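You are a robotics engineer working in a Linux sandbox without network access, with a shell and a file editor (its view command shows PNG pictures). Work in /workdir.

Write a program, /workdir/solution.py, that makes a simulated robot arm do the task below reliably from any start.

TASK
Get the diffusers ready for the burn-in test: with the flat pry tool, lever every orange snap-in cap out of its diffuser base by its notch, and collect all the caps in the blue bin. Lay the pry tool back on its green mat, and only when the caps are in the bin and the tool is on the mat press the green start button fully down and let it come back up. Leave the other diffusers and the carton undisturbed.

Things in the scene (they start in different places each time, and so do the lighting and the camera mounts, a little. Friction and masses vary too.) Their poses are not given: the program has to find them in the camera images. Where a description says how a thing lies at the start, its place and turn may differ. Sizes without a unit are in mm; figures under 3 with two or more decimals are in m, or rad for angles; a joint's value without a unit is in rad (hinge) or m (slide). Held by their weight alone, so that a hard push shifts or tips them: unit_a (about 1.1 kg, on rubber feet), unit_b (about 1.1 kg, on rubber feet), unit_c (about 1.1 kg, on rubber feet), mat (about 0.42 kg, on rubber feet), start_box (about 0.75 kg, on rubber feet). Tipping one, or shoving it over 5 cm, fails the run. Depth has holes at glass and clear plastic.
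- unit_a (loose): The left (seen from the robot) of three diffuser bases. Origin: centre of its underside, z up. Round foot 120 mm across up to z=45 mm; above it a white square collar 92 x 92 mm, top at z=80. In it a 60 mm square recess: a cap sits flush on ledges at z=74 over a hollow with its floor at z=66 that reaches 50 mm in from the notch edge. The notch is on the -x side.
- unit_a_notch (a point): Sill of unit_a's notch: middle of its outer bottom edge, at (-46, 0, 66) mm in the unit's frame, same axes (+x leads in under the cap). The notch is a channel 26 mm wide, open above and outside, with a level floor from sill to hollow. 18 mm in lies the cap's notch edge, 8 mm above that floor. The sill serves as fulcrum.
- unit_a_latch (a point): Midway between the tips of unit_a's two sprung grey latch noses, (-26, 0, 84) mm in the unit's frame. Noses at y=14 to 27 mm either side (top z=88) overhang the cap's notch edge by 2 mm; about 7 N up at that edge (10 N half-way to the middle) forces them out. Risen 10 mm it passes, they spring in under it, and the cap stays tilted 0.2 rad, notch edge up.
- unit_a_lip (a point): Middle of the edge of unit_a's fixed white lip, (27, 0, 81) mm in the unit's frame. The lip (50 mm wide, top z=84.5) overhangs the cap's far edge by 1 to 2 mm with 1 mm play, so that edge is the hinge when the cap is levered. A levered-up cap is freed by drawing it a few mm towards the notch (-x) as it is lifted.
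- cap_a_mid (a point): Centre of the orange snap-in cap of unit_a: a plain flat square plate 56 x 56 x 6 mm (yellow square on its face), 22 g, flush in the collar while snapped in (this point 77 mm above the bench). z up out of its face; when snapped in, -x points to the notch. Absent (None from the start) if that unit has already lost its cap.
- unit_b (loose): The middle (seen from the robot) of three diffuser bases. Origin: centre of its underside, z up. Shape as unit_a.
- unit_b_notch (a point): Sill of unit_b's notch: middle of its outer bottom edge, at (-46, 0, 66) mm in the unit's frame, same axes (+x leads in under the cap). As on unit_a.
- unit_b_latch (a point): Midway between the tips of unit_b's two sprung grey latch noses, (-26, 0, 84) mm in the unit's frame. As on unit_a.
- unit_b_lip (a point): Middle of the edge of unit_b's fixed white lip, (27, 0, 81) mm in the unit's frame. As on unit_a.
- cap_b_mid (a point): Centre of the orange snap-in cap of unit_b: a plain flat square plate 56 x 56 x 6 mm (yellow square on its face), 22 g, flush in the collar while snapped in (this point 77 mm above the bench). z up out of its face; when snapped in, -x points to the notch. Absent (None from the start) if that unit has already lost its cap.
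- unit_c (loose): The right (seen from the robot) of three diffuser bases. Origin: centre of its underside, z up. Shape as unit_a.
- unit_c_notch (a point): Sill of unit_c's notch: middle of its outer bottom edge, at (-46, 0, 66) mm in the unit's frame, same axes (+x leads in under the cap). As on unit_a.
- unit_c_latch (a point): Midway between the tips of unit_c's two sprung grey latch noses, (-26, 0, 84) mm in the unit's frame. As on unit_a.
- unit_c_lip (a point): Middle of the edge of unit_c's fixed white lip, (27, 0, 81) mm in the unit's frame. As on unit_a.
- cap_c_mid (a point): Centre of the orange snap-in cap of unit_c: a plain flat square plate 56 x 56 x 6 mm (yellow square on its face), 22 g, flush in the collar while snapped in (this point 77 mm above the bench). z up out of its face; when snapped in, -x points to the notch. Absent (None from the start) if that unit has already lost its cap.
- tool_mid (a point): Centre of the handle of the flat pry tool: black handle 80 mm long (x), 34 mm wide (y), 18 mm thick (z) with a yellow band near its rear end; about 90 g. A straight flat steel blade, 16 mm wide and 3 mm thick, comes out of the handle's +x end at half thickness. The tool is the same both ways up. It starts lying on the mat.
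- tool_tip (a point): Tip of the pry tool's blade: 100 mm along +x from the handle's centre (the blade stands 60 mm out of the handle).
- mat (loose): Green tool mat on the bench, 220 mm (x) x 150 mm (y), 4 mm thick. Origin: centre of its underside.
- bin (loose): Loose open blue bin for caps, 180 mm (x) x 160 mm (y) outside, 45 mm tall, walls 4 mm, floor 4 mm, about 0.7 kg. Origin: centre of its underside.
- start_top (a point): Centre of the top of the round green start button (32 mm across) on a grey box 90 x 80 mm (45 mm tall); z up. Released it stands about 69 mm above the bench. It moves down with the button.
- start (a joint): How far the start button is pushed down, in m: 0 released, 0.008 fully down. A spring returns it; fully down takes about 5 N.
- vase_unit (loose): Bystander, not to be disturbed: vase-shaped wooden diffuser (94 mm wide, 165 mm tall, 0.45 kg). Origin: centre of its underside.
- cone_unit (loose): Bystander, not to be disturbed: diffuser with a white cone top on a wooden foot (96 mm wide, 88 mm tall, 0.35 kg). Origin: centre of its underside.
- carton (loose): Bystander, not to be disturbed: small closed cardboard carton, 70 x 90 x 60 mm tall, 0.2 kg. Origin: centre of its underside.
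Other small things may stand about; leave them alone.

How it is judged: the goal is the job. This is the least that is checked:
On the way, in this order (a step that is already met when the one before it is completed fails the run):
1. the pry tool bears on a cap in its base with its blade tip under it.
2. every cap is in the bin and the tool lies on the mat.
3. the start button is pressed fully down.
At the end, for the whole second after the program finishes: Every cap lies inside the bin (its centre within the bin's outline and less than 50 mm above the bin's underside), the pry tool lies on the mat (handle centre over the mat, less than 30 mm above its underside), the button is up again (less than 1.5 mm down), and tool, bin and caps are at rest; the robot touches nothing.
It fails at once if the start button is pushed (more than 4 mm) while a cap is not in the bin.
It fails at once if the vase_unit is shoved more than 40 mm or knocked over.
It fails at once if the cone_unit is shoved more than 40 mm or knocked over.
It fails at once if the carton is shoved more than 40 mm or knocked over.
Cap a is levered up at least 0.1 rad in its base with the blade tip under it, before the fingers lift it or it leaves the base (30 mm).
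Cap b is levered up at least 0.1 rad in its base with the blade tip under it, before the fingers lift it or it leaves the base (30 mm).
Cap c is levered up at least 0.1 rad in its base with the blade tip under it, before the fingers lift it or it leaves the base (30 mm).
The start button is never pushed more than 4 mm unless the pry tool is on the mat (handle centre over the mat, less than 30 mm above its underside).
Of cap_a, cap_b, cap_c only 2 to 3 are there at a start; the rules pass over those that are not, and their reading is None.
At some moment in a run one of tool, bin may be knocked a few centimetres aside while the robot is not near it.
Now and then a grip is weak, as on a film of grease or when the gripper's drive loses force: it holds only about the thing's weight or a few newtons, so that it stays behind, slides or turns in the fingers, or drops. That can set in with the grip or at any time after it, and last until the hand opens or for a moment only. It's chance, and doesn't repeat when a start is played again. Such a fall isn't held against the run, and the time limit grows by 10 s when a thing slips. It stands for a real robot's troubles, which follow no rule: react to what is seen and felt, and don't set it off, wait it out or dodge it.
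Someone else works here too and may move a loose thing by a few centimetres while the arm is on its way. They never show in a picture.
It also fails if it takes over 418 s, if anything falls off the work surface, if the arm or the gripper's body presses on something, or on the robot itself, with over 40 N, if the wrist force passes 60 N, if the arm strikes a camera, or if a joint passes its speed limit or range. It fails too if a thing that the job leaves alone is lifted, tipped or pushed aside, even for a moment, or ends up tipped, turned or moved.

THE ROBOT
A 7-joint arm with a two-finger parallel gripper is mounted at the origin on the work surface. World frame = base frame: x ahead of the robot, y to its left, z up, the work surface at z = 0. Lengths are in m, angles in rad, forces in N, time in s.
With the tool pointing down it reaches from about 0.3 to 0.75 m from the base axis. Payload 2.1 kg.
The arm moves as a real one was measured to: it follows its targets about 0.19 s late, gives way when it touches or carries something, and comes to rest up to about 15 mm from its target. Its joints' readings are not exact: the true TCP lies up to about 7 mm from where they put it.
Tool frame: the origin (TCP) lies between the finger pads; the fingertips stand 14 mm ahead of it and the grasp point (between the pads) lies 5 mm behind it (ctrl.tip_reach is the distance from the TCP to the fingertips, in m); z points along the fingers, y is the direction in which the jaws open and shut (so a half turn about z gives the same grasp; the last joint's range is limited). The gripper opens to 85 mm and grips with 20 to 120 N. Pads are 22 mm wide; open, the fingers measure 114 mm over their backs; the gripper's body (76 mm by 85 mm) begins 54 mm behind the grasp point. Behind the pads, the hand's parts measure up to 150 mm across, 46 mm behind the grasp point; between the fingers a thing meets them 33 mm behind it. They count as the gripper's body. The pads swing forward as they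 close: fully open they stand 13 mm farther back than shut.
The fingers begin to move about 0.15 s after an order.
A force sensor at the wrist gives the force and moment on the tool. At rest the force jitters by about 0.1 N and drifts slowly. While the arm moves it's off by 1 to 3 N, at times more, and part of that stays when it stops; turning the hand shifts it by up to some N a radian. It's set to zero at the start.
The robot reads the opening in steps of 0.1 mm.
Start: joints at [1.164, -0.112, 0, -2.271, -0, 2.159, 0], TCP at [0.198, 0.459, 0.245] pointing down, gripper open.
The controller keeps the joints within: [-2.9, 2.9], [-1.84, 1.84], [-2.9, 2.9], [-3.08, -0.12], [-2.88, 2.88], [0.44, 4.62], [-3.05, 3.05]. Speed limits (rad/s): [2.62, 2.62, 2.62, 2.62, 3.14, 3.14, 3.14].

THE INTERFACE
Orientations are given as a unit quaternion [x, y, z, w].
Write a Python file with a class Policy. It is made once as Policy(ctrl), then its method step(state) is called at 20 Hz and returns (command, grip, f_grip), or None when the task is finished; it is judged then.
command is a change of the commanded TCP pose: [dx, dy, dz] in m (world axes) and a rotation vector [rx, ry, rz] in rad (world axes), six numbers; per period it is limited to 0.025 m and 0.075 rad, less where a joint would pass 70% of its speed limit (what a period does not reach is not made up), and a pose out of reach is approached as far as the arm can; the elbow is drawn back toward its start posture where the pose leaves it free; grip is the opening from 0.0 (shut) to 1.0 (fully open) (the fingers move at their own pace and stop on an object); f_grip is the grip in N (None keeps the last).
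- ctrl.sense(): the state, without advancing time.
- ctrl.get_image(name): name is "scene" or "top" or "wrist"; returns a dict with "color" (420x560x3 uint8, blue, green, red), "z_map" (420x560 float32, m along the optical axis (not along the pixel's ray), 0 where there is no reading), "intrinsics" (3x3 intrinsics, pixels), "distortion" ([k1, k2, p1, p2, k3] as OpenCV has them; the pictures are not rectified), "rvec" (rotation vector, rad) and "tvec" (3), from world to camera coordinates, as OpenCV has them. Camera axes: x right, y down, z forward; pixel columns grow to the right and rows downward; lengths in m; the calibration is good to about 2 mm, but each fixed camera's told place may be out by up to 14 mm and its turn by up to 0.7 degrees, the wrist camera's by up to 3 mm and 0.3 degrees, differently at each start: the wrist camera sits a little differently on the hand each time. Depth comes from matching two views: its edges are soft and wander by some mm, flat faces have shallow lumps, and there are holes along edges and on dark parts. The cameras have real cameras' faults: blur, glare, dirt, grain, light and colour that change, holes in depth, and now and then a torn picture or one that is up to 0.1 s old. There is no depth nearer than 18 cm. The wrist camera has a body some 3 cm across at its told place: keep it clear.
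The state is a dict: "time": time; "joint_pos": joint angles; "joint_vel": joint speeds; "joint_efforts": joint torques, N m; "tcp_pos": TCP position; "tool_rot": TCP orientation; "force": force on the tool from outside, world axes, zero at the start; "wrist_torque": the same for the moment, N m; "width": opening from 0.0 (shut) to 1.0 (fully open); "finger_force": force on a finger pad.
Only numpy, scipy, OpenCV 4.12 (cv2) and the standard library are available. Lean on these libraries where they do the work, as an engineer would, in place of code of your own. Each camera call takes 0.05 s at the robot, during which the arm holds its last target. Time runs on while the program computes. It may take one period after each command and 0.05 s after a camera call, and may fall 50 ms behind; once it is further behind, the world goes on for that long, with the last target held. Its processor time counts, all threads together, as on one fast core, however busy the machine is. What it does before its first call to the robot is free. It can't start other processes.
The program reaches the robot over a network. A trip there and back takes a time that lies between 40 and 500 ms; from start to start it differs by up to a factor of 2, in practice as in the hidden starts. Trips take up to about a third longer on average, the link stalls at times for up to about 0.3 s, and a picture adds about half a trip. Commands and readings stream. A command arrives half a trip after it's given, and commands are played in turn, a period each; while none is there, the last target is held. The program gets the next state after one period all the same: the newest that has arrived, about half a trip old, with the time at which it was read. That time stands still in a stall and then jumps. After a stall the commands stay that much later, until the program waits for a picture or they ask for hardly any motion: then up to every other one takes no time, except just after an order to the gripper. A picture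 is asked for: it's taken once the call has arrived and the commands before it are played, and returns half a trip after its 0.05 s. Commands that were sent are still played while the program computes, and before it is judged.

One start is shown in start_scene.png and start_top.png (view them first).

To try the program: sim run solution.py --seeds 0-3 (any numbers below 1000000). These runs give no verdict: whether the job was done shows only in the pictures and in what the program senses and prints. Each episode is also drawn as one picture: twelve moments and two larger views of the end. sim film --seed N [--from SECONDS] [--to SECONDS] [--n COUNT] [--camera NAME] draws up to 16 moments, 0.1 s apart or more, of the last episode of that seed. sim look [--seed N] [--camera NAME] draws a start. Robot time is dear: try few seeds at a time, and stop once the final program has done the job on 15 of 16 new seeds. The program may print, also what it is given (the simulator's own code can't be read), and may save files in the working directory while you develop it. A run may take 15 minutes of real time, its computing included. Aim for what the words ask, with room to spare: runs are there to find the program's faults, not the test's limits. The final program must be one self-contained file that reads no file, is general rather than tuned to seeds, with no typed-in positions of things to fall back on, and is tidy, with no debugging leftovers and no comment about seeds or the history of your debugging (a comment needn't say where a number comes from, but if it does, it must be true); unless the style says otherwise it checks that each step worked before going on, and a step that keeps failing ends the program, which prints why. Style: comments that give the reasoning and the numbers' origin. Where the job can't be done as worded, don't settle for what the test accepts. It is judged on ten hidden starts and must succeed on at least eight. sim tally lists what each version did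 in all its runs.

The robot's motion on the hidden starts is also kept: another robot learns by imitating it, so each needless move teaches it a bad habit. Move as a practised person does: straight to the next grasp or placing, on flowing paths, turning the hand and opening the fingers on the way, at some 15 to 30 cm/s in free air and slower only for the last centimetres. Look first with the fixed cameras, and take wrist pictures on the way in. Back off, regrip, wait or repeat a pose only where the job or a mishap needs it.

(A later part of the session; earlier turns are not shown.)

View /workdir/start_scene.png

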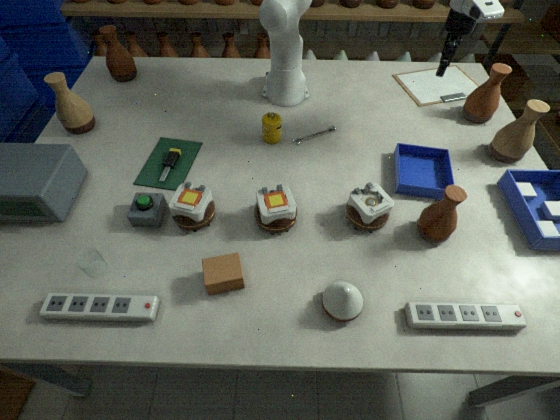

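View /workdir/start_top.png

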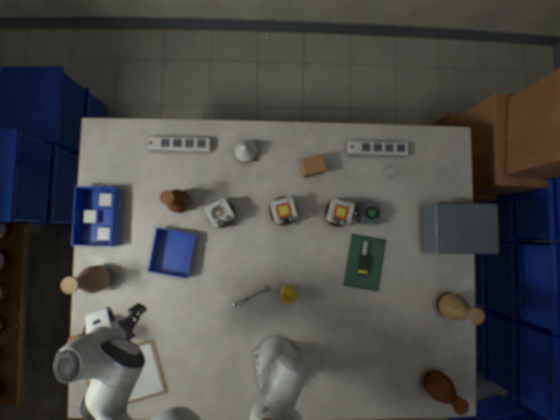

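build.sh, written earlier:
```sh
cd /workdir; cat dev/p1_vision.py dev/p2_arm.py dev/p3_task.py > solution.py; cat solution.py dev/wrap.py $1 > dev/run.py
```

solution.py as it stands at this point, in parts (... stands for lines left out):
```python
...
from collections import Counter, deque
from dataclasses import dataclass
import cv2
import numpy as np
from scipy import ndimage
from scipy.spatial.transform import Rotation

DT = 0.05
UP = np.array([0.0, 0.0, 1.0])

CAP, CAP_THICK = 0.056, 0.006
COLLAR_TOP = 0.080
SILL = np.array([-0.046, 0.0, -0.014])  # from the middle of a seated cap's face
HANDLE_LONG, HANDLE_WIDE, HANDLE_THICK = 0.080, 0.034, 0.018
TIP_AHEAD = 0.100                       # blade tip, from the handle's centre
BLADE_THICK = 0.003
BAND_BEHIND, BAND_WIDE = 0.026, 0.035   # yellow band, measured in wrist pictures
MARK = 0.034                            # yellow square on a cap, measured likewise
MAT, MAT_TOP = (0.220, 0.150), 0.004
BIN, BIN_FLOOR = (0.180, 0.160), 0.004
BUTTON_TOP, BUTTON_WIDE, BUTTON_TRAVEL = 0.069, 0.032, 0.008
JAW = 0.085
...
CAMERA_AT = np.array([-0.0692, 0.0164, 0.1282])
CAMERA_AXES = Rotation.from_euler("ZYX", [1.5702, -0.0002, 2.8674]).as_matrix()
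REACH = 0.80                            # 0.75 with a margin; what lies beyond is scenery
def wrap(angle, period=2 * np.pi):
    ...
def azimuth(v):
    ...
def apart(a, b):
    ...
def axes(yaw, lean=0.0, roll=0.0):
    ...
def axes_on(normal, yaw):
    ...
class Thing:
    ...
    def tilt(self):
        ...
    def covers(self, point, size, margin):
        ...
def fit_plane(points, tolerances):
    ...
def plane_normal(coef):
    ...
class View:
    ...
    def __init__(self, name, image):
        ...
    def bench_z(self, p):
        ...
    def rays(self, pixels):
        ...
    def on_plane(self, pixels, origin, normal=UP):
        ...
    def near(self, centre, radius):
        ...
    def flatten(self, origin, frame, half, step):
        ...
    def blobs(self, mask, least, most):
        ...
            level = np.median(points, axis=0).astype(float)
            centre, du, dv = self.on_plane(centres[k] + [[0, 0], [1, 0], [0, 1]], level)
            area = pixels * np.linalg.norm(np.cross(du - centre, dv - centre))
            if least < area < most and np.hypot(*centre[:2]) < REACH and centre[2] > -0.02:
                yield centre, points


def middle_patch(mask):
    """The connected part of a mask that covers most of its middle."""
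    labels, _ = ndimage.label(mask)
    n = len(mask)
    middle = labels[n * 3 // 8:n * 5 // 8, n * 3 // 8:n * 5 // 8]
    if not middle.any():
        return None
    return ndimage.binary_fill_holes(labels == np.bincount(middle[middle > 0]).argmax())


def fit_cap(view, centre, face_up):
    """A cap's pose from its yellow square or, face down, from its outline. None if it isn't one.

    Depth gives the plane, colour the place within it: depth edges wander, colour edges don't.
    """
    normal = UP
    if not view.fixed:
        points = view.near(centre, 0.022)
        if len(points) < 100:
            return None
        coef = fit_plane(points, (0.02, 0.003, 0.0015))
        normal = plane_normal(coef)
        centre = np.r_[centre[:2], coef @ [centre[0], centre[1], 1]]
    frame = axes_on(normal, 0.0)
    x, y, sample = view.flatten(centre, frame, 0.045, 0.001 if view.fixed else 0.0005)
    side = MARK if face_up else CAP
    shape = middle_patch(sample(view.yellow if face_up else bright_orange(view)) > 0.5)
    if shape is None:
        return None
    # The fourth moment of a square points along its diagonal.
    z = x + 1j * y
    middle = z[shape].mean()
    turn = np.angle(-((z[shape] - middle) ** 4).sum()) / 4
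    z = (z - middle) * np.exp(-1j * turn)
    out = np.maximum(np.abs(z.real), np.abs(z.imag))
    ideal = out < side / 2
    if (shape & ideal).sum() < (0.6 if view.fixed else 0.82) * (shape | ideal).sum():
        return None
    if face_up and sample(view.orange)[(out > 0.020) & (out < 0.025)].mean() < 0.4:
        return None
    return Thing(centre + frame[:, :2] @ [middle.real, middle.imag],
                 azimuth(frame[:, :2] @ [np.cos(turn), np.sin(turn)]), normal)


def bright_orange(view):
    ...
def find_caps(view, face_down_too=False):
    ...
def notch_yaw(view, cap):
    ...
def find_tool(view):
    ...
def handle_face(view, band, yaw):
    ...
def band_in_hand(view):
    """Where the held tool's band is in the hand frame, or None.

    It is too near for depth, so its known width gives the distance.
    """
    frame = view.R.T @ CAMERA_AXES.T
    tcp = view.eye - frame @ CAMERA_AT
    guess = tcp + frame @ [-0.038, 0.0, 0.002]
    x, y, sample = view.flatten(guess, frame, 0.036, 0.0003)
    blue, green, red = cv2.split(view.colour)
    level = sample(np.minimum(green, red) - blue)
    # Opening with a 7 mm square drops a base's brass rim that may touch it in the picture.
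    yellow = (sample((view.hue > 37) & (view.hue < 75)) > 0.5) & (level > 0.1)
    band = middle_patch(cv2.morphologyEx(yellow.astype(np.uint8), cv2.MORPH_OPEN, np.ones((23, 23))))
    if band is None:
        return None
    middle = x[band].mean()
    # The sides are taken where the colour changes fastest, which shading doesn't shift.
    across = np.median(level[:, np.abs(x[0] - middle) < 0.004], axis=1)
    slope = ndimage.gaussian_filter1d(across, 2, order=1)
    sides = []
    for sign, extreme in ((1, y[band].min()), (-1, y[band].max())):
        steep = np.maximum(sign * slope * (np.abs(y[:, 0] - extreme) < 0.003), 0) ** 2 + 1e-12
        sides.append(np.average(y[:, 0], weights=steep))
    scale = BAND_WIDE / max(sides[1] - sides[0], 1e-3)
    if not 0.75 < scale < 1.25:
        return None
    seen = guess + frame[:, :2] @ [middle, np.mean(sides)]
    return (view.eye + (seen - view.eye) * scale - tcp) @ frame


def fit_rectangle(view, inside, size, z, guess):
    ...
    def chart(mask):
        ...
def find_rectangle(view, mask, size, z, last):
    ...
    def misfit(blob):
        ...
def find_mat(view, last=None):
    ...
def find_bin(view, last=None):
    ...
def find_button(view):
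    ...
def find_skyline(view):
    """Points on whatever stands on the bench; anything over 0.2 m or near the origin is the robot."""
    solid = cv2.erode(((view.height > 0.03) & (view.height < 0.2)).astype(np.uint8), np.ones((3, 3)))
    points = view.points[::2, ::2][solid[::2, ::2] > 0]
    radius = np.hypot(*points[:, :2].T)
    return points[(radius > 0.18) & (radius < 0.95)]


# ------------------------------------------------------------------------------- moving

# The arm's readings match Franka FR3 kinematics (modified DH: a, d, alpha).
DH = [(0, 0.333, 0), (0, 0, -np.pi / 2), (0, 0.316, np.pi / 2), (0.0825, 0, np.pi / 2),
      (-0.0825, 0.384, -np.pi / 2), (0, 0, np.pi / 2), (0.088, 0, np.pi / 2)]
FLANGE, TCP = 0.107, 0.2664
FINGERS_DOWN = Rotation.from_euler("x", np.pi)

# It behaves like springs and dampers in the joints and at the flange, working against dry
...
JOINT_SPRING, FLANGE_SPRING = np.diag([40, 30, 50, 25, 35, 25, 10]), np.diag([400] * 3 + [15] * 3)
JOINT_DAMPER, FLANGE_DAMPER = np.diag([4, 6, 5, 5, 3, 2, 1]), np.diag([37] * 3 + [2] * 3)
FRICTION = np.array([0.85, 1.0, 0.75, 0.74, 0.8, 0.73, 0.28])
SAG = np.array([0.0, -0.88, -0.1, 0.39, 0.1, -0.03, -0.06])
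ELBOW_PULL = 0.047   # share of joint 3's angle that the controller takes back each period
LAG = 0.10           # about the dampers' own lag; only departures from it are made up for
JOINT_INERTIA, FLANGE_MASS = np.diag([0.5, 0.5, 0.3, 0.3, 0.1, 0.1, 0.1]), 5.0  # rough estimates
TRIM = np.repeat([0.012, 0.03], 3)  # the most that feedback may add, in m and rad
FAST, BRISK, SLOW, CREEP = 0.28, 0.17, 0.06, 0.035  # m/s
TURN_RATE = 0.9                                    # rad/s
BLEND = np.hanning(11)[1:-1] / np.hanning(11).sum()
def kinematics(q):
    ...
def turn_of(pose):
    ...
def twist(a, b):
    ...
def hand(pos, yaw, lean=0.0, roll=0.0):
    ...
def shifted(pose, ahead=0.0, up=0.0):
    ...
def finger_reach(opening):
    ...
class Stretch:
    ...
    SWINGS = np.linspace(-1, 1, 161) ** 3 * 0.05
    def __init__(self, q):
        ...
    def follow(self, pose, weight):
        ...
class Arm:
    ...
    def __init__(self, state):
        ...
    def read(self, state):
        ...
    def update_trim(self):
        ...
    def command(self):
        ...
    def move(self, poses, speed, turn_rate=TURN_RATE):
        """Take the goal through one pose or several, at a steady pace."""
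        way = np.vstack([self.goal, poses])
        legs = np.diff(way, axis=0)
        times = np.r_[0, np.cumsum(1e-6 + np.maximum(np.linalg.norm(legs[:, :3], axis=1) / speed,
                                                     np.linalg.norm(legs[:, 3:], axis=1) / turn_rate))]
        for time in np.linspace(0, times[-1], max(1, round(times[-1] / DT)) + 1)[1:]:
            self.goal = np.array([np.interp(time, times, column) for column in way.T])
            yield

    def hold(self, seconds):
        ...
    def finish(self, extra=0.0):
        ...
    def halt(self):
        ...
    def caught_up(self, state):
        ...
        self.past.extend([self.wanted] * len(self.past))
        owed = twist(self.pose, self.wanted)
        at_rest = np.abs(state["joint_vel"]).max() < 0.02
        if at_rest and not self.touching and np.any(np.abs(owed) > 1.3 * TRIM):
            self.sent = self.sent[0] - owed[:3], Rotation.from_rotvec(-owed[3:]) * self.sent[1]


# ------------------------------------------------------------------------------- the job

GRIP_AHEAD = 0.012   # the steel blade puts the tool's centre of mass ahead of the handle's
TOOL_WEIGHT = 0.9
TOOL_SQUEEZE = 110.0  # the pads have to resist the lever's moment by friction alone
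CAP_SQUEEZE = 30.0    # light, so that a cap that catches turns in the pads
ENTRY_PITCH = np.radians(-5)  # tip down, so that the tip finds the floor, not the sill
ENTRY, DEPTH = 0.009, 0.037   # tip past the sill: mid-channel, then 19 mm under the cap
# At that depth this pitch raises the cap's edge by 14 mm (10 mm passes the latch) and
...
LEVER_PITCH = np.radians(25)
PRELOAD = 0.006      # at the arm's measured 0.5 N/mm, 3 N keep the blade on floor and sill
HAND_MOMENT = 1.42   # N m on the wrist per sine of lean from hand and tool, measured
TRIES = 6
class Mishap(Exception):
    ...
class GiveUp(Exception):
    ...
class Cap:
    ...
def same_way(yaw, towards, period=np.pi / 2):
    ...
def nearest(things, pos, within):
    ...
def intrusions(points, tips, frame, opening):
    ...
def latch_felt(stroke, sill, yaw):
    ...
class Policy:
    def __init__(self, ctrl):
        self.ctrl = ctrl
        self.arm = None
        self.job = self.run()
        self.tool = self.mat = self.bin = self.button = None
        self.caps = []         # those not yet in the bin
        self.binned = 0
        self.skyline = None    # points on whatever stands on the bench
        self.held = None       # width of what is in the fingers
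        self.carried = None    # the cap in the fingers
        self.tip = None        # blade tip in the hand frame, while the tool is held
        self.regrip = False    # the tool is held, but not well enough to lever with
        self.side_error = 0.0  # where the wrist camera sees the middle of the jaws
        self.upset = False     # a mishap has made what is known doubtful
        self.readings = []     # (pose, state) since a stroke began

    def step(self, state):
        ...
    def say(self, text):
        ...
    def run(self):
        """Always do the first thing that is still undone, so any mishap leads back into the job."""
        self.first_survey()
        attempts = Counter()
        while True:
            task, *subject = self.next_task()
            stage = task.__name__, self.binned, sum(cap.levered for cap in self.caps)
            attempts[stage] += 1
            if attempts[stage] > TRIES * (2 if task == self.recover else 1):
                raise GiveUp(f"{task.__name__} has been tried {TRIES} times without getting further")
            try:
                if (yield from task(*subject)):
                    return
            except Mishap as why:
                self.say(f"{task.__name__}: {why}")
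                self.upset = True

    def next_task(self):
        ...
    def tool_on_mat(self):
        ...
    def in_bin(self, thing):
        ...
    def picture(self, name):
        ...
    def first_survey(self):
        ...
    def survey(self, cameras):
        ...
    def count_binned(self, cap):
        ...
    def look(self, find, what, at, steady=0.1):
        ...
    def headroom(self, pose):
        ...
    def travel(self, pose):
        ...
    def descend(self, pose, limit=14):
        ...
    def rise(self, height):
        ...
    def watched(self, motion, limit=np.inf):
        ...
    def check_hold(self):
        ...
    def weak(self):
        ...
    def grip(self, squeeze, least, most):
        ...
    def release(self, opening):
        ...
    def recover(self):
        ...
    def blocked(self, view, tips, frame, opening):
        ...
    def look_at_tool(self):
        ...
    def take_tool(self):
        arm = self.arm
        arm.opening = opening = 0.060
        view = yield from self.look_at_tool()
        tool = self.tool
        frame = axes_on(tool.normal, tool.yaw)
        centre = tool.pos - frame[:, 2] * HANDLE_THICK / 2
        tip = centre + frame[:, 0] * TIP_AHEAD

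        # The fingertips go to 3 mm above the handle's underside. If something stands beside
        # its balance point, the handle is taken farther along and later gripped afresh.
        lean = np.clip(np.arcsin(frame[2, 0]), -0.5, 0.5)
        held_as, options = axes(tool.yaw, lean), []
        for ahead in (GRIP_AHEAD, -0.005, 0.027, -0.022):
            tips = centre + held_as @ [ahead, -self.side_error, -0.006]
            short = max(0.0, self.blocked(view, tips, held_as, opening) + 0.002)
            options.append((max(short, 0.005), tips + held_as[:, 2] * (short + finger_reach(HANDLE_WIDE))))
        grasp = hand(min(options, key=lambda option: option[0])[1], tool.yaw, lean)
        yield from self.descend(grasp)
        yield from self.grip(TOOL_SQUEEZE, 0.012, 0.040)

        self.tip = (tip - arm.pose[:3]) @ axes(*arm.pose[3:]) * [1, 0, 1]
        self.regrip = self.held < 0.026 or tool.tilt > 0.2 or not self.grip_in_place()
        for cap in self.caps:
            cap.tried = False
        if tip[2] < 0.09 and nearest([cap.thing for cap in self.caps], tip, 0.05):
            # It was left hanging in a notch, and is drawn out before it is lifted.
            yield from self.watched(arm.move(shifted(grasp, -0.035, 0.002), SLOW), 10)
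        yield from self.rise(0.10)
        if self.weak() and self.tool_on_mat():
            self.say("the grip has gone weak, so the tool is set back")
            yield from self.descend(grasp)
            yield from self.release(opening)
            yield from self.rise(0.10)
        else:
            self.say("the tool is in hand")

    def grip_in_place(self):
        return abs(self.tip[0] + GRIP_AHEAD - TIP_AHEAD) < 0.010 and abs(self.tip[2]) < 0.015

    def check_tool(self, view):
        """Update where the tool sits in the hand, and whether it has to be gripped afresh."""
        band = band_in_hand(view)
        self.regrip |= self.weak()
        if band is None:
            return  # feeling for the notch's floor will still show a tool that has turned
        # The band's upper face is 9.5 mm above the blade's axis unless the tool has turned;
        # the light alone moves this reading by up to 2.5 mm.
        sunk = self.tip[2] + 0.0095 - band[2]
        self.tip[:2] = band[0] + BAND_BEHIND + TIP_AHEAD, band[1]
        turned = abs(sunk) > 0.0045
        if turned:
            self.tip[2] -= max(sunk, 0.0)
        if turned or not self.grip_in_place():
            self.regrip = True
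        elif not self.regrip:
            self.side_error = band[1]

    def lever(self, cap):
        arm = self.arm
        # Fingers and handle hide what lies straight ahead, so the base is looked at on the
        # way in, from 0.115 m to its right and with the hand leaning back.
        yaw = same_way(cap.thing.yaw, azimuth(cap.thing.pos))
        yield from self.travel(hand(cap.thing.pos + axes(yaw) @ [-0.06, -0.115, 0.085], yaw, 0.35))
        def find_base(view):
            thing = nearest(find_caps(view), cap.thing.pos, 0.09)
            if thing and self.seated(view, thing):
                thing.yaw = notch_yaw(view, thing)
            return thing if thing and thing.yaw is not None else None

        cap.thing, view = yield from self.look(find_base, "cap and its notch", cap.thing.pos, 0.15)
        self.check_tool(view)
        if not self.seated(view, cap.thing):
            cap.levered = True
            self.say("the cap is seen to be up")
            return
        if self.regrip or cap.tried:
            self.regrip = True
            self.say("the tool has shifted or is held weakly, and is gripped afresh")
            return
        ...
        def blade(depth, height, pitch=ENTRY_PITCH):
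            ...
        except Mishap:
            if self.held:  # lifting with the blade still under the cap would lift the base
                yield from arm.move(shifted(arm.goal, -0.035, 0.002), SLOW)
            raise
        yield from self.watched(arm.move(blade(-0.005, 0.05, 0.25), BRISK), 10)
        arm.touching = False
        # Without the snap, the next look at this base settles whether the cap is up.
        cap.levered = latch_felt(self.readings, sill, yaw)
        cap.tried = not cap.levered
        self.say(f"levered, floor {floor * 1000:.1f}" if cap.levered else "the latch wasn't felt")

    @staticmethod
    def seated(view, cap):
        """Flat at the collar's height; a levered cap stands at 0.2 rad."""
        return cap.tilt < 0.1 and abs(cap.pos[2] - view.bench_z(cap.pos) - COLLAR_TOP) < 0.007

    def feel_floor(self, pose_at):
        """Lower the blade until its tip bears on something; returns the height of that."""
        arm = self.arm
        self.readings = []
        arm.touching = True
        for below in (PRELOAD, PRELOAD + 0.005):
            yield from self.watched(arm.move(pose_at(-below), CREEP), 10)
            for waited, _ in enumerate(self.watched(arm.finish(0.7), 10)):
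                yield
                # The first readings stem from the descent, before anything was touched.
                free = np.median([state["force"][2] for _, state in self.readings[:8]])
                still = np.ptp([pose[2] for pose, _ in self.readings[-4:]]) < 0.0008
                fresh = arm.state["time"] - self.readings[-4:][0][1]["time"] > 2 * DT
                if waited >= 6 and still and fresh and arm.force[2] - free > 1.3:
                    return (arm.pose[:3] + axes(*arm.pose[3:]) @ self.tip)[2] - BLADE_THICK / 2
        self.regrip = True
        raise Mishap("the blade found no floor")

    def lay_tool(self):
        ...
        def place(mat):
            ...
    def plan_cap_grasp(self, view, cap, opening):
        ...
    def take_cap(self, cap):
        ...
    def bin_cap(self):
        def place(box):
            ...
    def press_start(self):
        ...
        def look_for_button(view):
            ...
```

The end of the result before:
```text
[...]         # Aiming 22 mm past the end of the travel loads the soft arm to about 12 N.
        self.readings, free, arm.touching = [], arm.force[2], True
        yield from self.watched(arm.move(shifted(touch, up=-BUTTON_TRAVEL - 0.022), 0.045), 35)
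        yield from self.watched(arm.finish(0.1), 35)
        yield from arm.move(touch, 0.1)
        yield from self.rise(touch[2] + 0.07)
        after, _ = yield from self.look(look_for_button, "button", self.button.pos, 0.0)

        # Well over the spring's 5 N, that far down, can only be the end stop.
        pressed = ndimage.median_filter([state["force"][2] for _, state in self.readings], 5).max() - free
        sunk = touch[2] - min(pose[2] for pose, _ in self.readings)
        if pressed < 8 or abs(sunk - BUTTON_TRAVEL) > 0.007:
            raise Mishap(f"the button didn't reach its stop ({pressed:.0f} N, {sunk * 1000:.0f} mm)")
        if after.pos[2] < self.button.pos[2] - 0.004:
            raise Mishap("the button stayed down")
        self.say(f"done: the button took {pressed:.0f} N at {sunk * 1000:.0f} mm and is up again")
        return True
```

```bash
cd /workdir && cat dev/t9.py && python3 dev/t9.py 2>&1 | tail -80; sim tally | tail -40
```

```text
from show import *
for f in sorted(glob.glob('data/r_*pkl'))[1:]:
    log,pics,said=load(f[7:-4]);o=[]
    for n,im,st,i in pics:
        l=log[max(0,min(i,len(log))-1)]
        if n=='wrist' and l[7] is not None:
            b=band_in_hand(View(n,im));o.append('None' if b is None else '%.1f/%.1f/%.1f'%(b[0]*1000,b[1]*1000,1000*(l[7][2]+.0095-b[2])))
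    print(f[-9:-4],*o)
_8055 -37.6/0.5/-1.3 -37.2/0.5/-0.0 -37.7/0.6/-1.4
_8054 -37.4/0.3/-0.6 -37.0/0.4/0.6 -37.6/0.4/-1.8
_8049 -37.7/-1.5/0.2 -37.2/-1.8/2.2 -37.6/-1.6/0.5
_8051 -36.6/0.7/2.4 -36.5/0.7/2.4 -36.4/0.8/2.5 -36.7/0.6/1.2
13689 -40.1/-0.3/0.7 -39.5/-0.8/7.2 -39.9/-0.8/5.6 -39.2/-0.5/2.0 -39.6/-0.3/-0.1
13686 -37.1/1.2/0.1 -37.1/1.2/-0.2 -36.8/1.0/1.0 -37.5/1.4/-2.0
13687 -40.9/1.6/-0.8 -40.9/1.5/-0.7 -41.0/1.6/-1.3 -41.4/1.6/-2.6
13690 -37.5/-0.6/-1.5 -37.5/-0.3/-1.8 -37.0/-0.6/6.3 -37.0/-0.3/5.8 -36.5/-0.4/-0.4 -35.9/-0.4/1.8 -35.6/-0.7/3.1 -36.5/-0.2/-0.3
20388 -37.2/1.0/1.3 -41.3/2.1/2.3 -36.6/1.2/3.7 -36.3/1.3/4.2 -36.8/1.2/2.5
20389 -37.2/0.0/-0.9 -37.2/0.0/-1.0 None None -36.1/-0.3/2.3 -37.2/0.5/-1.6
20386 -38.7/-1.5/3.8 -38.8/-1.1/3.2 -40.2/-0.5/2.9 -38.9/-1.3/3.5 -39.5/-1.2/1.2
29785 -37.4/1.8/-0.9 -37.5/1.8/-1.6 -37.7/2.0/-2.0 -36.4/1.9/0.5 -36.7/2.0/-0.1 -36.4/1.9/0.8 -36.7/2.0/0.2 -36.3/2.1/0.5 -36.6/2.4/-0.3 -36.1/1.9/0.8 -36.4/2.1/0.1 -36.4/1.9/0.6 -36.7/2.1/-0.0
29788 -38.7/-1.5/3.9 -38.6/-1.6/2.1 -38.5/-1.3/3.1 -39.0/-1.2/0.9
29781 -36.4/1.4/1.3 None None -36.5/1.7/1.9 -36.5/1.6/2.1 -36.4/1.5/2.3 -36.4/1.6/2.2 -37.1/1.7/0.1
29787 -40.3/1.2/-1.2 -39.8/1.3/0.8 -34.9/-0.2/-12.5 -36.1/0.1/-15.6 -39.3/1.2/0.1 -40.0/1.0/-2.0 -39.4/1.4/0.4 -40.0/1.2/-1.4
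version 1, dev/cap0.py: 6 runs, on seeds 0-5; peak wrist force 0 N, highest fall 0 mm, largest shift of a thing to be left alone 0 mm
version 2, dev/ex1.py: 1 runs, on seeds 1; peak wrist force 19 N, highest fall 0 mm, largest shift of a thing to be left alone 0 mm
version 3, dev/ex2.py: 1 runs, on seeds 1; peak wrist force 6 N, highest fall 0 mm, largest shift of a thing to be left alone 0 mm
version 4, dev/run.py: 1 runs, on seeds 1; peak wrist force 11 N, highest fall 0 mm, largest shift of a thing to be left alone 0 mm
version 5, dev/run.py: 4 runs, on seeds 1-4; peak wrist force 14 N, highest fall 4 mm, largest shift of a thing to be left alone 0 mm
version 6, dev/run.py: 4 runs, on seeds 5-8; peak wrist force 16 N, highest fall 4 mm, largest shift of a thing to be left alone 0 mm
version 7, dev/run.py: 4 runs, on seeds 9-12; peak wrist force 16 N, highest fall 93 mm, largest shift of a thing to be left alone 12 mm
version 8, dev/run.py: 4 runs, on seeds 9-10,13-14; peak wrist force 23 N, highest fall 85 mm, largest shift of a thing to be left alone 0 mm
The program as it stands hasn't run.
```

```bash
cd /workdir && cat dev/show.py dev/wrap.py && cat > dev/t10.py <<'E'
from show import *
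ims=[]
for id_ in ('20389','29781'):
    log,pics,said=load(id_)
    print(id_); [print('  ',s) for s in said]
    for n,im,st,i in pics:
        l=log[max(0,min(i,len(log))-1)]
        if n=='wrist' and l[7] is not None and band_in_hand(View(n,im)) is None:
            print(st['time'],st['width']*85,l[7]); ims.append(im['color'])
cv2.imwrite('pics/a.png',np.vstack([np.hstack(ims[:2]),np.hstack(ims[2:4])]))
E
python3 dev/t10.py
```

View /workdir/pics/a.png

```text
import sys,pickle,glob,os; sys.path.insert(0,'/workdir');sys.path.insert(0,'/workdir/dev')
from solution import *
from plot import plot
np.set_printoptions(precision=4,suppress=True,linewidth=170)
def load(f):
    f=sorted(glob.glob('/workdir/data/r_*pkl'),key=os.path.getmtime)[-1] if f=='-' else glob.glob('/workdir/data/r_*%s*pkl'%f)[0]
    log,pics,said=pickle.load(open(f,'rb'))
    if os.path.exists(f+'.more'): pics+=pickle.load(open(f+'.more','rb'))
    for p in pics:
        if p[1]['z_map'].dtype=='u2': p[1]['z_map']=(p[1]['z_map']/2e4).astype('f4')
    return log,pics,said
if __name__=='__main__':
    log,pics,said=load(sys.argv[1]); t0,t1=map(float,sys.argv[2:4])
    t=np.array([l[0]['time'] for l in log]); m=(t>=t0)&(t<=t1); idx=np.flatnonzero(m)
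    W=np.array([l[1] for l in log]);P=np.array([l[2] for l in log])
    err=[]
    for i in idx:
        due=W[max(0,i-22):max(1,i-4)]; due=np.vstack([due[:-1]*(1-a)+due[1:]*a for a in (0,.25,.5,.75,1)]) if len(due)>1 else due
        n=due[np.linalg.norm((due-P[i])*[1,1,1,.2,.2,.2],axis=1).argmin()]; e=P[i]-n; err.append(np.r_[e[:3]@axes(n[3])*1000,np.degrees(e[3:])])
    err=np.array(err)
    F=np.array([log[i][0]['force']@axes(P[i,3]) for i in idx]);M=np.array([log[i][0]['wrist_torque']@axes(P[i,3]) for i in idx])
    sp=np.array([np.linalg.norm(kinematics(l[0]['joint_pos'])[2][:3]@l[0]['joint_vel']) for l in log])
    plot(t[m],[('z, lean/5, speed',np.c_[P[m,2],P[m,4]/5,sp[m]]),('err mm (hand xyz)',np.clip(err[:,:3],-8,8)),('err deg yaw lean roll',np.clip(err[:,3:],-2,2)),('trim mm',[log[i][3][:3]*1000 for i in idx]),('F',F),('M',M),('width, ff',[[log[i][0]['width']*85,log[i][0]['finger_force']] for i in idx])],'/workdir/pics/b.png',H=200)
    ims=[cv2.putText(p[1]['color'].copy(),'%d %.1f'%(k,p[2]['time']),(5,20),0,.7,(0,0,255),2) for k,p in enumerate(pics) if t0<=p[2]['time']<=t1][:12]
    while len(ims)%3 or not ims: ims.append(np.zeros((420,560,3),'u1'))
    cv2.imwrite('/workdir/pics/a.png',np.vstack([np.hstack(ims[i:i+3]) for i in range(0,len(ims),3)]))

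# ---- development logging
import pickle as _pk, os as _os, time as _tm, traceback as _tb
_P=Policy
class _C:
    def __init__(s,c,pol): s.c=c; s.tip_reach=c.tip_reach; s.pol=pol
    def sense(s): return s.c.sense()
    def get_image(s,n):
        im=s.c.get_image(n); s.pol.pics.append((n,dict(im,z_map=(np.clip(im['z_map'],0,3)*2e4).astype('u2')),s.c.sense(),len(s.pol.log))); return im
class Policy(_P):
    def __init__(s,ctrl):
        s.log=[];s.pics=[];s.said=[]; _P.__init__(s,_C(ctrl,s))
    def say(s,t):
        s.said.append((len(s.log),t)); _P.say(s,t)
    def inject(s,out): return out
    def step(s,st):
        try: out=_P.step(s,st)
        except Exception: print(_tb.format_exc()); out=None
        if out is None or st['time']>300:
            f='/workdir/data/r_%d_%d.pkl'%(_tm.time()%1e6,_os.getpid()); [_pk.dump(x,open(f+e,'wb')) for x,e in (((s.log,s.pics[:36],s.said),''),(s.pics[36:72],'.more'))]; print(f); return None
        out=s.inject(out)
        a=s.arm; s.log.append((st,a.wanted.copy(),a.pose.copy(),a.trim.copy(),a.stretch.sliding.copy(),out[0],out[1],None if s.tip is None else s.tip.copy()))
        return out
20389
   (0, '2 caps to do')
   (118, 'the tool is in hand')
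   (242, 'INJECT drop tool at [ 0.512 -0.06   0.051  0.117  0.4    0.   ]')
   (268, 'levered, floor -1.9')
   (299, 'the tool has to be gripped afresh')
   (384, 'the tool is on the mat')
   (442, 'the tool is in hand')
   (612, 'levered, floor -0.3')
   (701, 'the tool is on the mat')
   (786, 'INJECT drop cap at [ 0.591 -0.053  0.099  0.174  0.     0.   ]')
   (803, 'bin_cap: it slipped out of the fingers')
   (884, 'INJECT drop cap at [0.598 0.265 0.097 0.398 0.    0.   ]')
   (902, 'bin_cap: it slipped out of the fingers')
   (1086, 'cap 1 is in the bin')
   (1285, 'cap 2 is in the bin')
   (1412, 'done: the button took 15 N at 9 mm and is up again')
17.8583 30.953337236533955 [ 0.0888  0.     -0.0084]
20.9333 30.953337236533955 [ 0.0888  0.     -0.0084]
29781
   (0, '3 caps to do')
   (118, 'the grip has gone weak, so the tool is set back')
   (207, 'the tool is in hand')
   (326, 'INJECT drop tool at [ 0.569 -0.166  0.051 -0.074  0.424  0.   ]')
   (350, 'levered, floor -0.7')
   (368, 'the tool has to be gripped afresh')
   (430, 'the tool is on the mat')
   (489, 'the tool is in hand')
   (638, 'levered, floor -1.0')
   (803, 'levered, floor -0.8')
   (888, 'the tool is on the mat')
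   (982, 'INJECT drop cap at [ 0.584 -0.104  0.136 -0.08   0.     0.   ]')
   (1000, 'bin_cap: it slipped out of the fingers')
   (1123, 'INJECT drop cap at [0.402 0.422 0.132 1.518 0.    0.   ]')
   (1141, 'bin_cap: it slipped out of the fingers')
   (1163, 'cap 1 is in the bin')
   (1274, 'INJECT drop cap at [0.467 0.143 0.137 0.589 0.    0.   ]')
   (1292, 'bin_cap: it slipped out of the fingers')
   (1372, 'take_cap: the hand met something')
   (1512, 'cap 2 is in the bin')
   (1718, 'cap 3 is in the bin')
   (1846, 'done: the button took 14 N at 9 mm and is up again')
21.1333 30.953337236533955 [ 0.0896  0.0014 -0.0077]
23.1417 30.953337236533955 [ 0.0896  0.0014 -0.0077]
```

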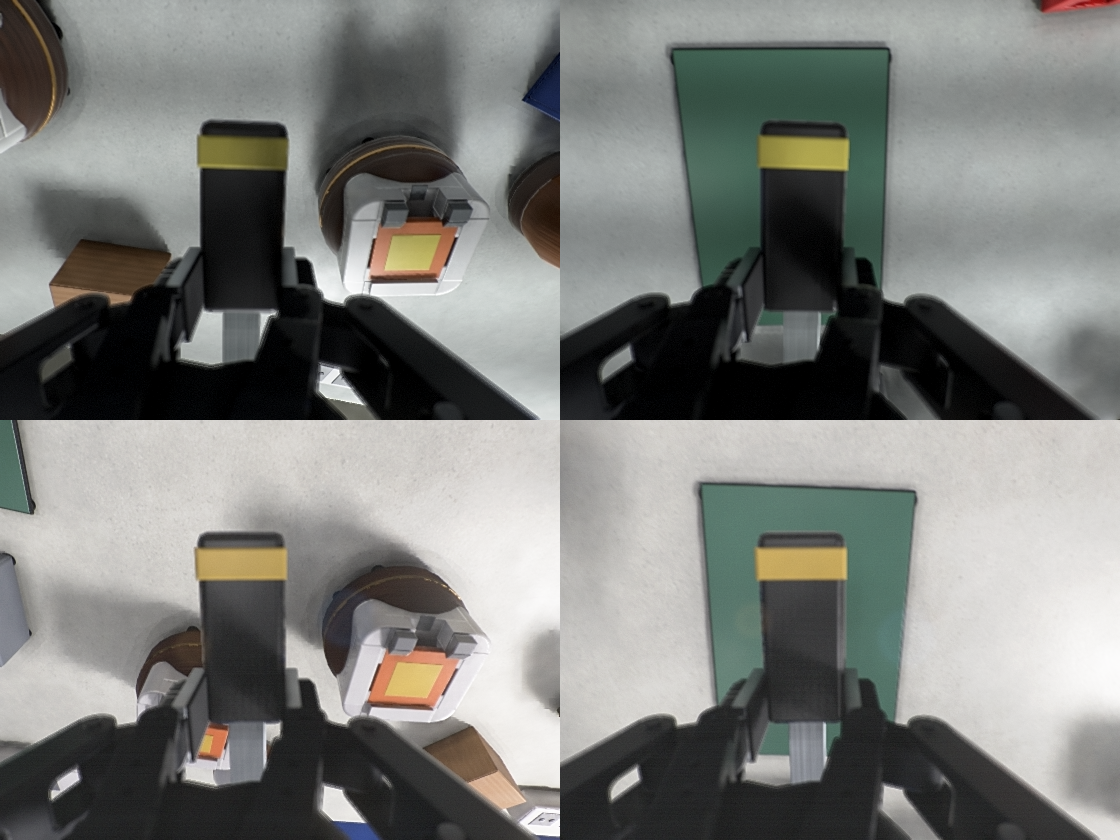

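```bash
cd /workdir && python3 - <<'E'
import re
p='dev/p1_vision.py'; s=open(p).read()
old=s[s.index('def middle_patch'):s.index('def fit_cap')]
s=s.replace(old,'''def main_patch(mask, core):
    """The connected part of a mask that covers most of a core region, with its holes filled."""
    labels, _ = ndimage.label(mask)
    inside = labels[core & (labels > 0)]
    if not inside.size:
        return None
    return ndimage.binary_fill_holes(labels == np.bincount(inside).argmax())


''')
s=s.replace('''    shape = middle_patch(sample(view.yellow if face_up else bright_orange(view)) > 0.5)
''','''    colour = view.yellow if face_up else bright_orange(view)
    shape = main_patch(sample(colour) > 0.5, np.hypot(x, y) < 0.012)
''')
s=s.replace('''    # Opening with a 7 mm square drops a base's brass rim that may touch it in the picture.
    yellow = (sample((view.hue > 37) & (view.hue < 75)) > 0.5) & (level > 0.1)
    band = middle_patch(cv2.morphologyEx(yellow.astype(np.uint8), cv2.MORPH_OPEN, np.ones((23, 23))))
''','''    yellow = (sample((view.hue > 37) & (view.hue < 75)) > 0.5) & (level > 0.1)
    # Opening with a 7 mm square drops a base's brass rim that may touch it in the picture.
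    yellow = cv2.morphologyEx(yellow.astype(np.uint8), cv2.MORPH_OPEN, np.ones((23, 23)))
    band = main_patch(yellow, np.abs(y) < 0.010)
''')
s=s.replace("HANDLE_LONG, HANDLE_WIDE, HANDLE_THICK = 0.080, 0.034, 0.018","HANDLE_WIDE, HANDLE_THICK = 0.034, 0.018")
open(p,'w').write(s)

p='dev/p3_task.py'; s=open(p).read()
old=s[s.index('    def check_tool'):s.index('    def lever')]
s=s.replace(old,'''    def check_tool(self, view):
        """Update where the tool sits in the hand, and whether it has to be gripped afresh."""
        band = band_in_hand(view)
        sunk = 0.0
        if band is not None:
            self.tip[:2] = band[0] + BAND_BEHIND + TIP_AHEAD, band[1]
            # The band's upper face is 9.5 mm above the blade's axis unless the tool has
            # turned; light and the camera's mount move this reading by up to 4 mm.
            sunk = self.tip[2] + 0.0095 - band[2]
        # If fresh grips don't cure it, the picture misleads. Feeling for the notch's floor
        # still shows a tool that has turned.
        turned = (band is None or abs(sunk) > 0.0055) and self.grips < 3
        if turned:
            self.tip[2] -= max(sunk, 0.0)
        self.regrip |= turned or self.weak() or not self.grip_in_place()
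        if not self.regrip:
            self.side_error = self.tip[1]

''')
s=s.replace('''        self.side_error = 0.0  #''','''        self.grips = 0         # grips of the tool since a cap was last levered
        self.side_error = 0.0  #''')
s=s.replace('''        yield from self.grip(TOOL_SQUEEZE, 0.012, 0.040)
''','''        yield from self.grip(TOOL_SQUEEZE, 0.012, 0.040)
        self.grips += 1
''')
s=s.replace('''        cap.levered = latch_felt(self.readings, sill, yaw)
        cap.tried = not cap.levered
        self.say(f"levered, floor {floor * 1000:.1f}" if cap.levered else "the latch wasn't felt")
''','''        if latch_felt(self.readings, sill, yaw):
            cap.levered, self.grips = True, 0
            self.say("a cap is levered up")
        else:
            cap.tried = True
            self.say("the latch wasn't felt")
''')
s=s.replace('''            for waited, _ in enumerate(self.watched(arm.finish(0.7), 10)):
                yield
''','''            for waited, _ in enumerate(self.watched(arm.finish(0.7), 10)):
                yield
''')
open(p,'w').write(s)
E
sh dev/build.sh; grep -n middle_patch solution.py; python3 dev/t9.py; cat dev/build.sh; awk 'length>105{print FILENAME":"FNR": "length}' solution.py; python3 -m pyflakes solution.py
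```

```text
_8055 -37.6/0.5/-1.3 -37.2/0.5/-0.0 -37.7/0.6/-1.4
_8054 -37.4/0.3/-0.6 -37.0/0.4/0.6 -37.6/0.4/-1.8
_8049 -37.7/-1.5/0.2 -37.2/-1.8/2.2 -37.6/-1.6/0.5
_8051 -36.6/0.7/2.4 -36.5/0.7/2.4 -36.4/0.8/2.5 -36.7/0.6/1.2
13689 -40.1/-0.3/0.7 -39.5/-0.8/7.2 -39.9/-0.8/5.6 -39.2/-0.5/2.0 -39.6/-0.3/-0.1
13686 -37.1/1.2/0.1 -37.1/1.2/-0.2 -36.8/1.0/1.0 -37.5/1.4/-2.0
13687 -40.9/1.6/-0.8 -40.9/1.5/-0.7 -41.0/1.6/-1.3 -41.4/1.6/-2.6
13690 -37.5/-0.6/-1.5 -37.5/-0.3/-1.8 -37.0/-0.6/6.3 -37.0/-0.3/5.8 -36.5/-0.4/-0.4 -35.9/-0.4/1.8 -35.6/-0.7/3.1 -36.5/-0.2/-0.3
20388 -37.2/1.0/1.3 -41.3/2.1/2.3 -36.6/1.2/3.7 -36.3/1.3/4.2 -36.8/1.2/2.5
20389 -37.2/0.0/-0.9 -37.2/0.0/-1.0 -53.0/1.7/7.5 -53.4/2.4/3.8 -36.1/-0.3/2.3 -37.2/0.5/-1.6
20386 -38.7/-1.5/3.8 -38.8/-1.1/3.2 -40.2/-0.5/2.9 -38.9/-1.3/3.5 -39.5/-1.2/1.2
29785 -37.4/1.8/-0.9 -37.5/1.8/-1.6 -37.7/2.0/-2.0 -36.4/1.9/0.5 -36.7/2.0/-0.1 -36.4/1.9/0.8 -36.7/2.0/0.2 -36.3/2.1/0.5 -36.6/2.4/-0.3 -36.1/1.9/0.8 -36.4/2.1/0.1 -36.4/1.9/0.6 -36.7/2.1/-0.0
29788 -38.7/-1.5/3.9 -38.6/-1.6/2.1 -38.5/-1.3/3.1 -39.0/-1.2/0.9
29781 -36.4/1.4/1.3 -56.6/1.5/7.0 -56.9/1.7/4.6 -36.5/1.7/1.9 -36.5/1.6/2.1 -36.4/1.5/2.3 -36.4/1.6/2.2 -37.1/1.7/0.1
29787 -40.3/1.2/-1.2 -39.8/1.3/0.8 -34.9/-0.2/-12.5 -36.1/0.1/-15.6 -39.3/1.2/0.1 -40.0/1.0/-2.0 -39.4/1.4/0.4 -40.0/1.2/-1.4
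cd /workdir; cat dev/p1_vision.py dev/p2_arm.py dev/p3_task.py > solution.py; cat solution.py dev/wrap.py $1 > dev/run.py
solution.py:281: 109
solution.py:761: 110
solution.py:903: 107
solution.py:1006: 107
solution.py:1152: 110
solution.py:1189: 106
solution.py:1221: 107
solution.py:1242: 107
solution.py:1282: 106
```

```bash
cd /workdir && awk 'length>100{print FNR": "$0}' solution.py
```

```text
264:         channel, latches = z[edge & (np.abs(y) < 0.008)], z[edge & (np.abs(np.abs(y) - 0.021) < 0.005)]
281:         if yellow[radius < 0.016].mean() > 0.85 or sample(bright_orange(view))[radius < 0.025].mean() > 0.15:
425:     """Points on whatever stands on the bench; anything over 0.2 m or near the origin is the robot."""
426:     solid = cv2.erode(((view.height > 0.03) & (view.height < 0.2)).astype(np.uint8), np.ones((3, 3)))
602:                                                      np.linalg.norm(legs[:, 3:], axis=1) / turn_rate))]
678:     """How far each point reaches up into a hand whose fingertips are at a place, in rising order."""
750:                 raise GiveUp(f"{task.__name__} has been tried {TRIES} times without getting further")
761:         seated = sorted((cap for cap in self.caps if not cap.levered), key=lambda cap: azimuth(cap.thing.pos))
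903:         yield from self.watched(arm.move([shifted(pose, up=0.045), shifted(pose, up=0.012)], BRISK), limit)
943:             if arm.width < least or (arm.width < most and not self.weak() and width - arm.width < 0.003):
946:             raise Mishap(f"no firm grip ({arm.width * 1000:.0f} mm, {arm.state['finger_force']:.0f} N)")
973:         """By how much the hand must stay above a place for its fingertips; negative if it has room."""
1006:             options.append((max(short, 0.005), tips + held_as[:, 2] * (short + finger_reach(HANDLE_WIDE))))
1152:         self.mat, view = yield from self.look(lambda view: find_mat(view, self.mat), "mat", self.mat.pos, 0.0)
1189:                 bite = 0.008 - short + 0.011 * abs(held_as[2, 0] - face[2, 0]) - abs(face[2, 1]) * CAP / 2
1221:                 yield from self.watched(arm.move(shifted(grasp, np.sign(slope) * 0.007, 0.004), 0.025), 12)
1228:             yield from self.watched(arm.move(shifted(arm.goal, np.sign(slope) * 0.04, 0.025), BRISK))
1242:         self.bin, _ = yield from self.look(lambda view: find_bin(view, self.bin), "bin", self.bin.pos, 0.0)
1272:         yield from self.watched(arm.move([shifted(touch, up=0.04), shifted(touch, up=0.01)], BRISK), 14)
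1282:         pressed = ndimage.median_filter([state["force"][2] for _, state in self.readings], 5).max() - free
1285:             raise Mishap(f"the button didn't reach its stop ({pressed:.0f} N, {sunk * 1000:.0f} mm)")
```

```bash
cd /workdir && python3 - <<'E'
def edit(p,pairs):
    s=open(p).read()
    for a,b in pairs:
        assert s.count(a)==1,(s.count(a),a)
        s=s.replace(a,b)
    open(p,'w').write(s)
edit('dev/p1_vision.py',[
('''        channel, latches = z[edge & (np.abs(y) < 0.008)], z[edge & (np.abs(np.abs(y) - 0.021) < 0.005)]
''','''        channel = z[edge & (np.abs(y) < 0.008)]
        latches = z[edge & (np.abs(np.abs(y) - 0.021) < 0.005)]
'''),
('''        if yellow[radius < 0.016].mean() > 0.85 or sample(bright_orange(view))[radius < 0.025].mean() > 0.15:
''','''        orange = sample(bright_orange(view))
        if yellow[radius < 0.016].mean() > 0.85 or orange[radius < 0.025].mean() > 0.15:
'''),
('''    """Points on whatever stands on the bench; anything over 0.2 m or near the origin is the robot."""
    solid = cv2.erode(((view.height > 0.03) & (view.height < 0.2)).astype(np.uint8), np.ones((3, 3)))
''','''    """Points on whatever stands on the bench. Over 0.2 m or near the origin, it is the robot."""
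    standing = (view.height > 0.03) & (view.height < 0.2)
    solid = cv2.erode(standing.astype(np.uint8), np.ones((3, 3)))
'''),
])
edit('dev/p2_arm.py',[
('''        times = np.r_[0, np.cumsum(1e-6 + np.maximum(np.linalg.norm(legs[:, :3], axis=1) / speed,
                                                     np.linalg.norm(legs[:, 3:], axis=1) / turn_rate))]
''','''        durations = np.maximum(np.linalg.norm(legs[:, :3], axis=1) / speed,
                               np.linalg.norm(legs[:, 3:], axis=1) / turn_rate)
        times = np.r_[0, np.cumsum(durations + 1e-6)]
'''),
('''# ------------------------------------------------------------------------------- moving
''','''
# ------------------------------------------------------------------------------- moving
'''),
])
edit('dev/p3_task.py',[
('''# ------------------------------------------------------------------------------- the job
''','''
# ------------------------------------------------------------------------------- the job
'''),
('"""How far each point reaches up into a hand whose fingertips are at a place, in rising order."""','"""How far each point reaches up into a hand with its fingertips at a place, sorted."""'),
('''            if attempts[stage] > TRIES * (2 if task == self.recover else 1):
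                raise GiveUp(f"{task.__name__} has been tried {TRIES} times without getting further")
''','''            allowed = 2 * TRIES if task == self.recover else TRIES
            if attempts[stage] > allowed:
                raise GiveUp(f"{task.__name__} was tried {allowed} times without getting further")
'''),
('''        seated = sorted((cap for cap in self.caps if not cap.levered), key=lambda cap: azimuth(cap.thing.pos))
''','''        seated = [cap for cap in self.caps if not cap.levered]
        seated.sort(key=lambda cap: azimuth(cap.thing.pos))
'''),
('''        yield from self.watched(arm.move([shifted(pose, up=0.045), shifted(pose, up=0.012)], BRISK), limit)
''','''        way = [shifted(pose, up=0.045), shifted(pose, up=0.012)]
        yield from self.watched(arm.move(way, BRISK), limit)
'''),
('''            if arm.width < least or (arm.width < most and not self.weak() and width - arm.width < 0.003):
''','''            stopped = width - arm.width < 0.003
            if arm.width < least or (arm.width < most and stopped and not self.weak()):
'''),
('''            raise Mishap(f"no firm grip ({arm.width * 1000:.0f} mm, {arm.state['finger_force']:.0f} N)")
''','''            force = arm.state["finger_force"]
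            raise Mishap(f"no firm grip ({arm.width * 1000:.0f} mm, {force:.0f} N)")
'''),
('"""By how much the hand must stay above a place for its fingertips; negative if it has room."""','"""How far the fingertips must stay above a place; negative if the hand has room there."""'),
('''            options.append((max(short, 0.005), tips + held_as[:, 2] * (short + finger_reach(HANDLE_WIDE))))
''','''            tcp = tips + held_as[:, 2] * (short + finger_reach(HANDLE_WIDE))
            options.append((max(short, 0.005), tcp))
'''),
('''        self.mat, view = yield from self.look(lambda view: find_mat(view, self.mat), "mat", self.mat.pos, 0.0)
''','''        self.mat, view = yield from self.look(
            lambda view: find_mat(view, self.mat), "mat", self.mat.pos, 0.0)
'''),
('''                bite = 0.008 - short + 0.011 * abs(held_as[2, 0] - face[2, 0]) - abs(face[2, 1]) * CAP / 2
''','''                along, across = abs(held_as[2, 0] - face[2, 0]), abs(face[2, 1])
                bite = 0.008 - short + 0.011 * along - across * CAP / 2
'''),
('''                yield from self.watched(arm.move(shifted(grasp, np.sign(slope) * 0.007, 0.004), 0.025), 12)
''','''                drawn = shifted(grasp, np.sign(slope) * 0.007, 0.004)
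                yield from self.watched(arm.move(drawn, 0.025), 12)
'''),
('''            yield from self.watched(arm.move(shifted(arm.goal, np.sign(slope) * 0.04, 0.025), BRISK))
''','''            clear = shifted(arm.goal, np.sign(slope) * 0.04, 0.025)
            yield from self.watched(arm.move(clear, BRISK))
'''),
('''        self.bin, _ = yield from self.look(lambda view: find_bin(view, self.bin), "bin", self.bin.pos, 0.0)
''','''        self.bin, _ = yield from self.look(
            lambda view: find_bin(view, self.bin), "bin", self.bin.pos, 0.0)
'''),
('''        yield from self.watched(arm.move([shifted(touch, up=0.04), shifted(touch, up=0.01)], BRISK), 14)
''','''        way = [shifted(touch, up=0.04), shifted(touch, up=0.01)]
        yield from self.watched(arm.move(way, BRISK), 14)
'''),
('''        pressed = ndimage.median_filter([state["force"][2] for _, state in self.readings], 5).max() - free
''','''        forces = [state["force"][2] for _, state in self.readings]
        pressed = ndimage.median_filter(forces, 5).max() - free
'''),
('''f"the button didn't reach its stop ({pressed:.0f} N, {sunk * 1000:.0f} mm)"''','''f"no end stop was felt ({pressed:.0f} N, {sunk * 1000:.0f} mm down)"'''),
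('''            cap.levered = True
            self.say("the cap is seen to be up")''','''            cap.levered, self.grips = True, 0
            self.say("the cap is seen to be up")'''),
])
E
sh dev/build.sh; python3 -m pyflakes solution.py; awk 'length>100{print FNR": "$0}' solution.py; grep -n -B4 -A2 -- '^# -----' solution.py; sim run dev/run.py --seeds 13,15,16,17
```

```text
76-        local = (point - self.pos) @ axes(self.yaw)
77-        return bool(np.all(np.abs(local[:2]) < np.array(size) / 2 - margin))
78-
79-
80:# ------------------------------------------------------------------------------- seeing
81-
82-def fit_plane(points, tolerances):
--
432-    return points[(radius > 0.18) & (radius < 0.95)]
433-
434-
435-
436:# ------------------------------------------------------------------------------- moving
437-
438-# The arm's readings match Franka FR3 kinematics (modified DH: a, d, alpha).
--
638-            self.sent = self.sent[0] - owed[:3], Rotation.from_rotvec(-owed[3:]) * self.sent[1]
639-
640-
641-
642:# ------------------------------------------------------------------------------- the job
643-
644-GRIP_AHEAD = 0.012   # the steel blade puts the tool's centre of mass ahead of the handle's
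seed 13: ran (69.96 s, 0.25 s of it while the program computed)
  peaks (forces smoothed over 0.04 s; joint_speed as a share of its limit): {'wrist_N': 15.86, 'joint_speed': 0.65}; upsets: ['bin was moved 32 mm at 2.1 s', 'tool knocked at 48.4 s']
  printed:
      1.0 s: 2 caps to do
      7.6 s: the tool is in hand
     16.5 s: a cap is levered up
     25.5 s: a cap is levered up
     29.7 s: the tool is on the mat
     39.4 s: cap 1 is in the bin
     49.3 s: cap 2 is in the bin
     51.4 s: not everything is in its place yet
     57.4 s: the tool is in hand
     60.5 s: the tool is on the mat
     68.4 s: done: the button took 15 N at 9 mm and is up again
    /workdir/data/r_224436_6892.pkl
seed 15: ran (68.05 s, 0.3 s of it while the program computed)
  peaks (forces smoothed over 0.04 s; joint_speed as a share of its limit): {'wrist_N': 15.12, 'joint_speed': 0.47}; upsets: ['bin knocked at 34.1 s']
  printed:
      0.3 s: 3 caps to do
      6.6 s: the tool is in hand
     14.0 s: a cap is levered up
     21.4 s: a cap is levered up
     28.7 s: a cap is levered up
     33.0 s: the tool is on the mat
     43.3 s: cap 1 is in the bin
     51.7 s: cap 2 is in the bin
     61.0 s: cap 3 is in the bin
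     66.5 s: done: the button took 14 N at 10 mm and is up again
    /workdir/data/r_224438_6893.pkl
seed 16: ran (74.4 s, 0.23 s of it while the program computed)
  peaks (forces smoothed over 0.04 s; joint_speed as a share of its limit): {'wrist_N': 15.16, 'joint_speed': 0.69}; upsets: ['bin was moved 20 mm at 7.8 s']
  printed:
      0.4 s: 3 caps to do
      5.1 s: the tool is in hand
     14.6 s: a cap is levered up
     24.3 s: a cap is levered up
     33.8 s: a cap is levered up
     37.5 s: the tool is on the mat
     46.8 s: cap 1 is in the bin
     55.5 s: cap 2 is in the bin
     64.9 s: cap 3 is in the bin
     72.9 s: done: the button took 14 N at 10 mm and is up again
    /workdir/data/r_224447_6894.pkl
seed 17: ran (54.14 s, 0.23 s of it while the program computed)
  peaks (forces smoothed over 0.04 s; joint_speed as a share of its limit): {'wrist_N': 11.68, 'joint_speed': 0.4}; upsets: ['bin knocked at 40.1 s']
  printed:
      1.0 s: 2 caps to do
      5.9 s: the tool is in hand
     15.7 s: a cap is levered up
     23.3 s: a cap is levered up
     27.6 s: the tool is on the mat
     37.3 s: cap 1 is in the bin
     46.1 s: cap 2 is in the bin
     52.6 s: done: the button took 11 N at 10 mm and is up again
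    /workdir/data/r_224420_6897.pkl
seed 13 drawn, picture: /workdir/pics/film_29_13.png
seed 15 drawn, picture: /workdir/pics/film_29_15.png
seed 16 drawn, picture: /workdir/pics/film_29_16.png
seed 17 drawn, picture: /workdir/pics/film_29_17.png
4 run
```

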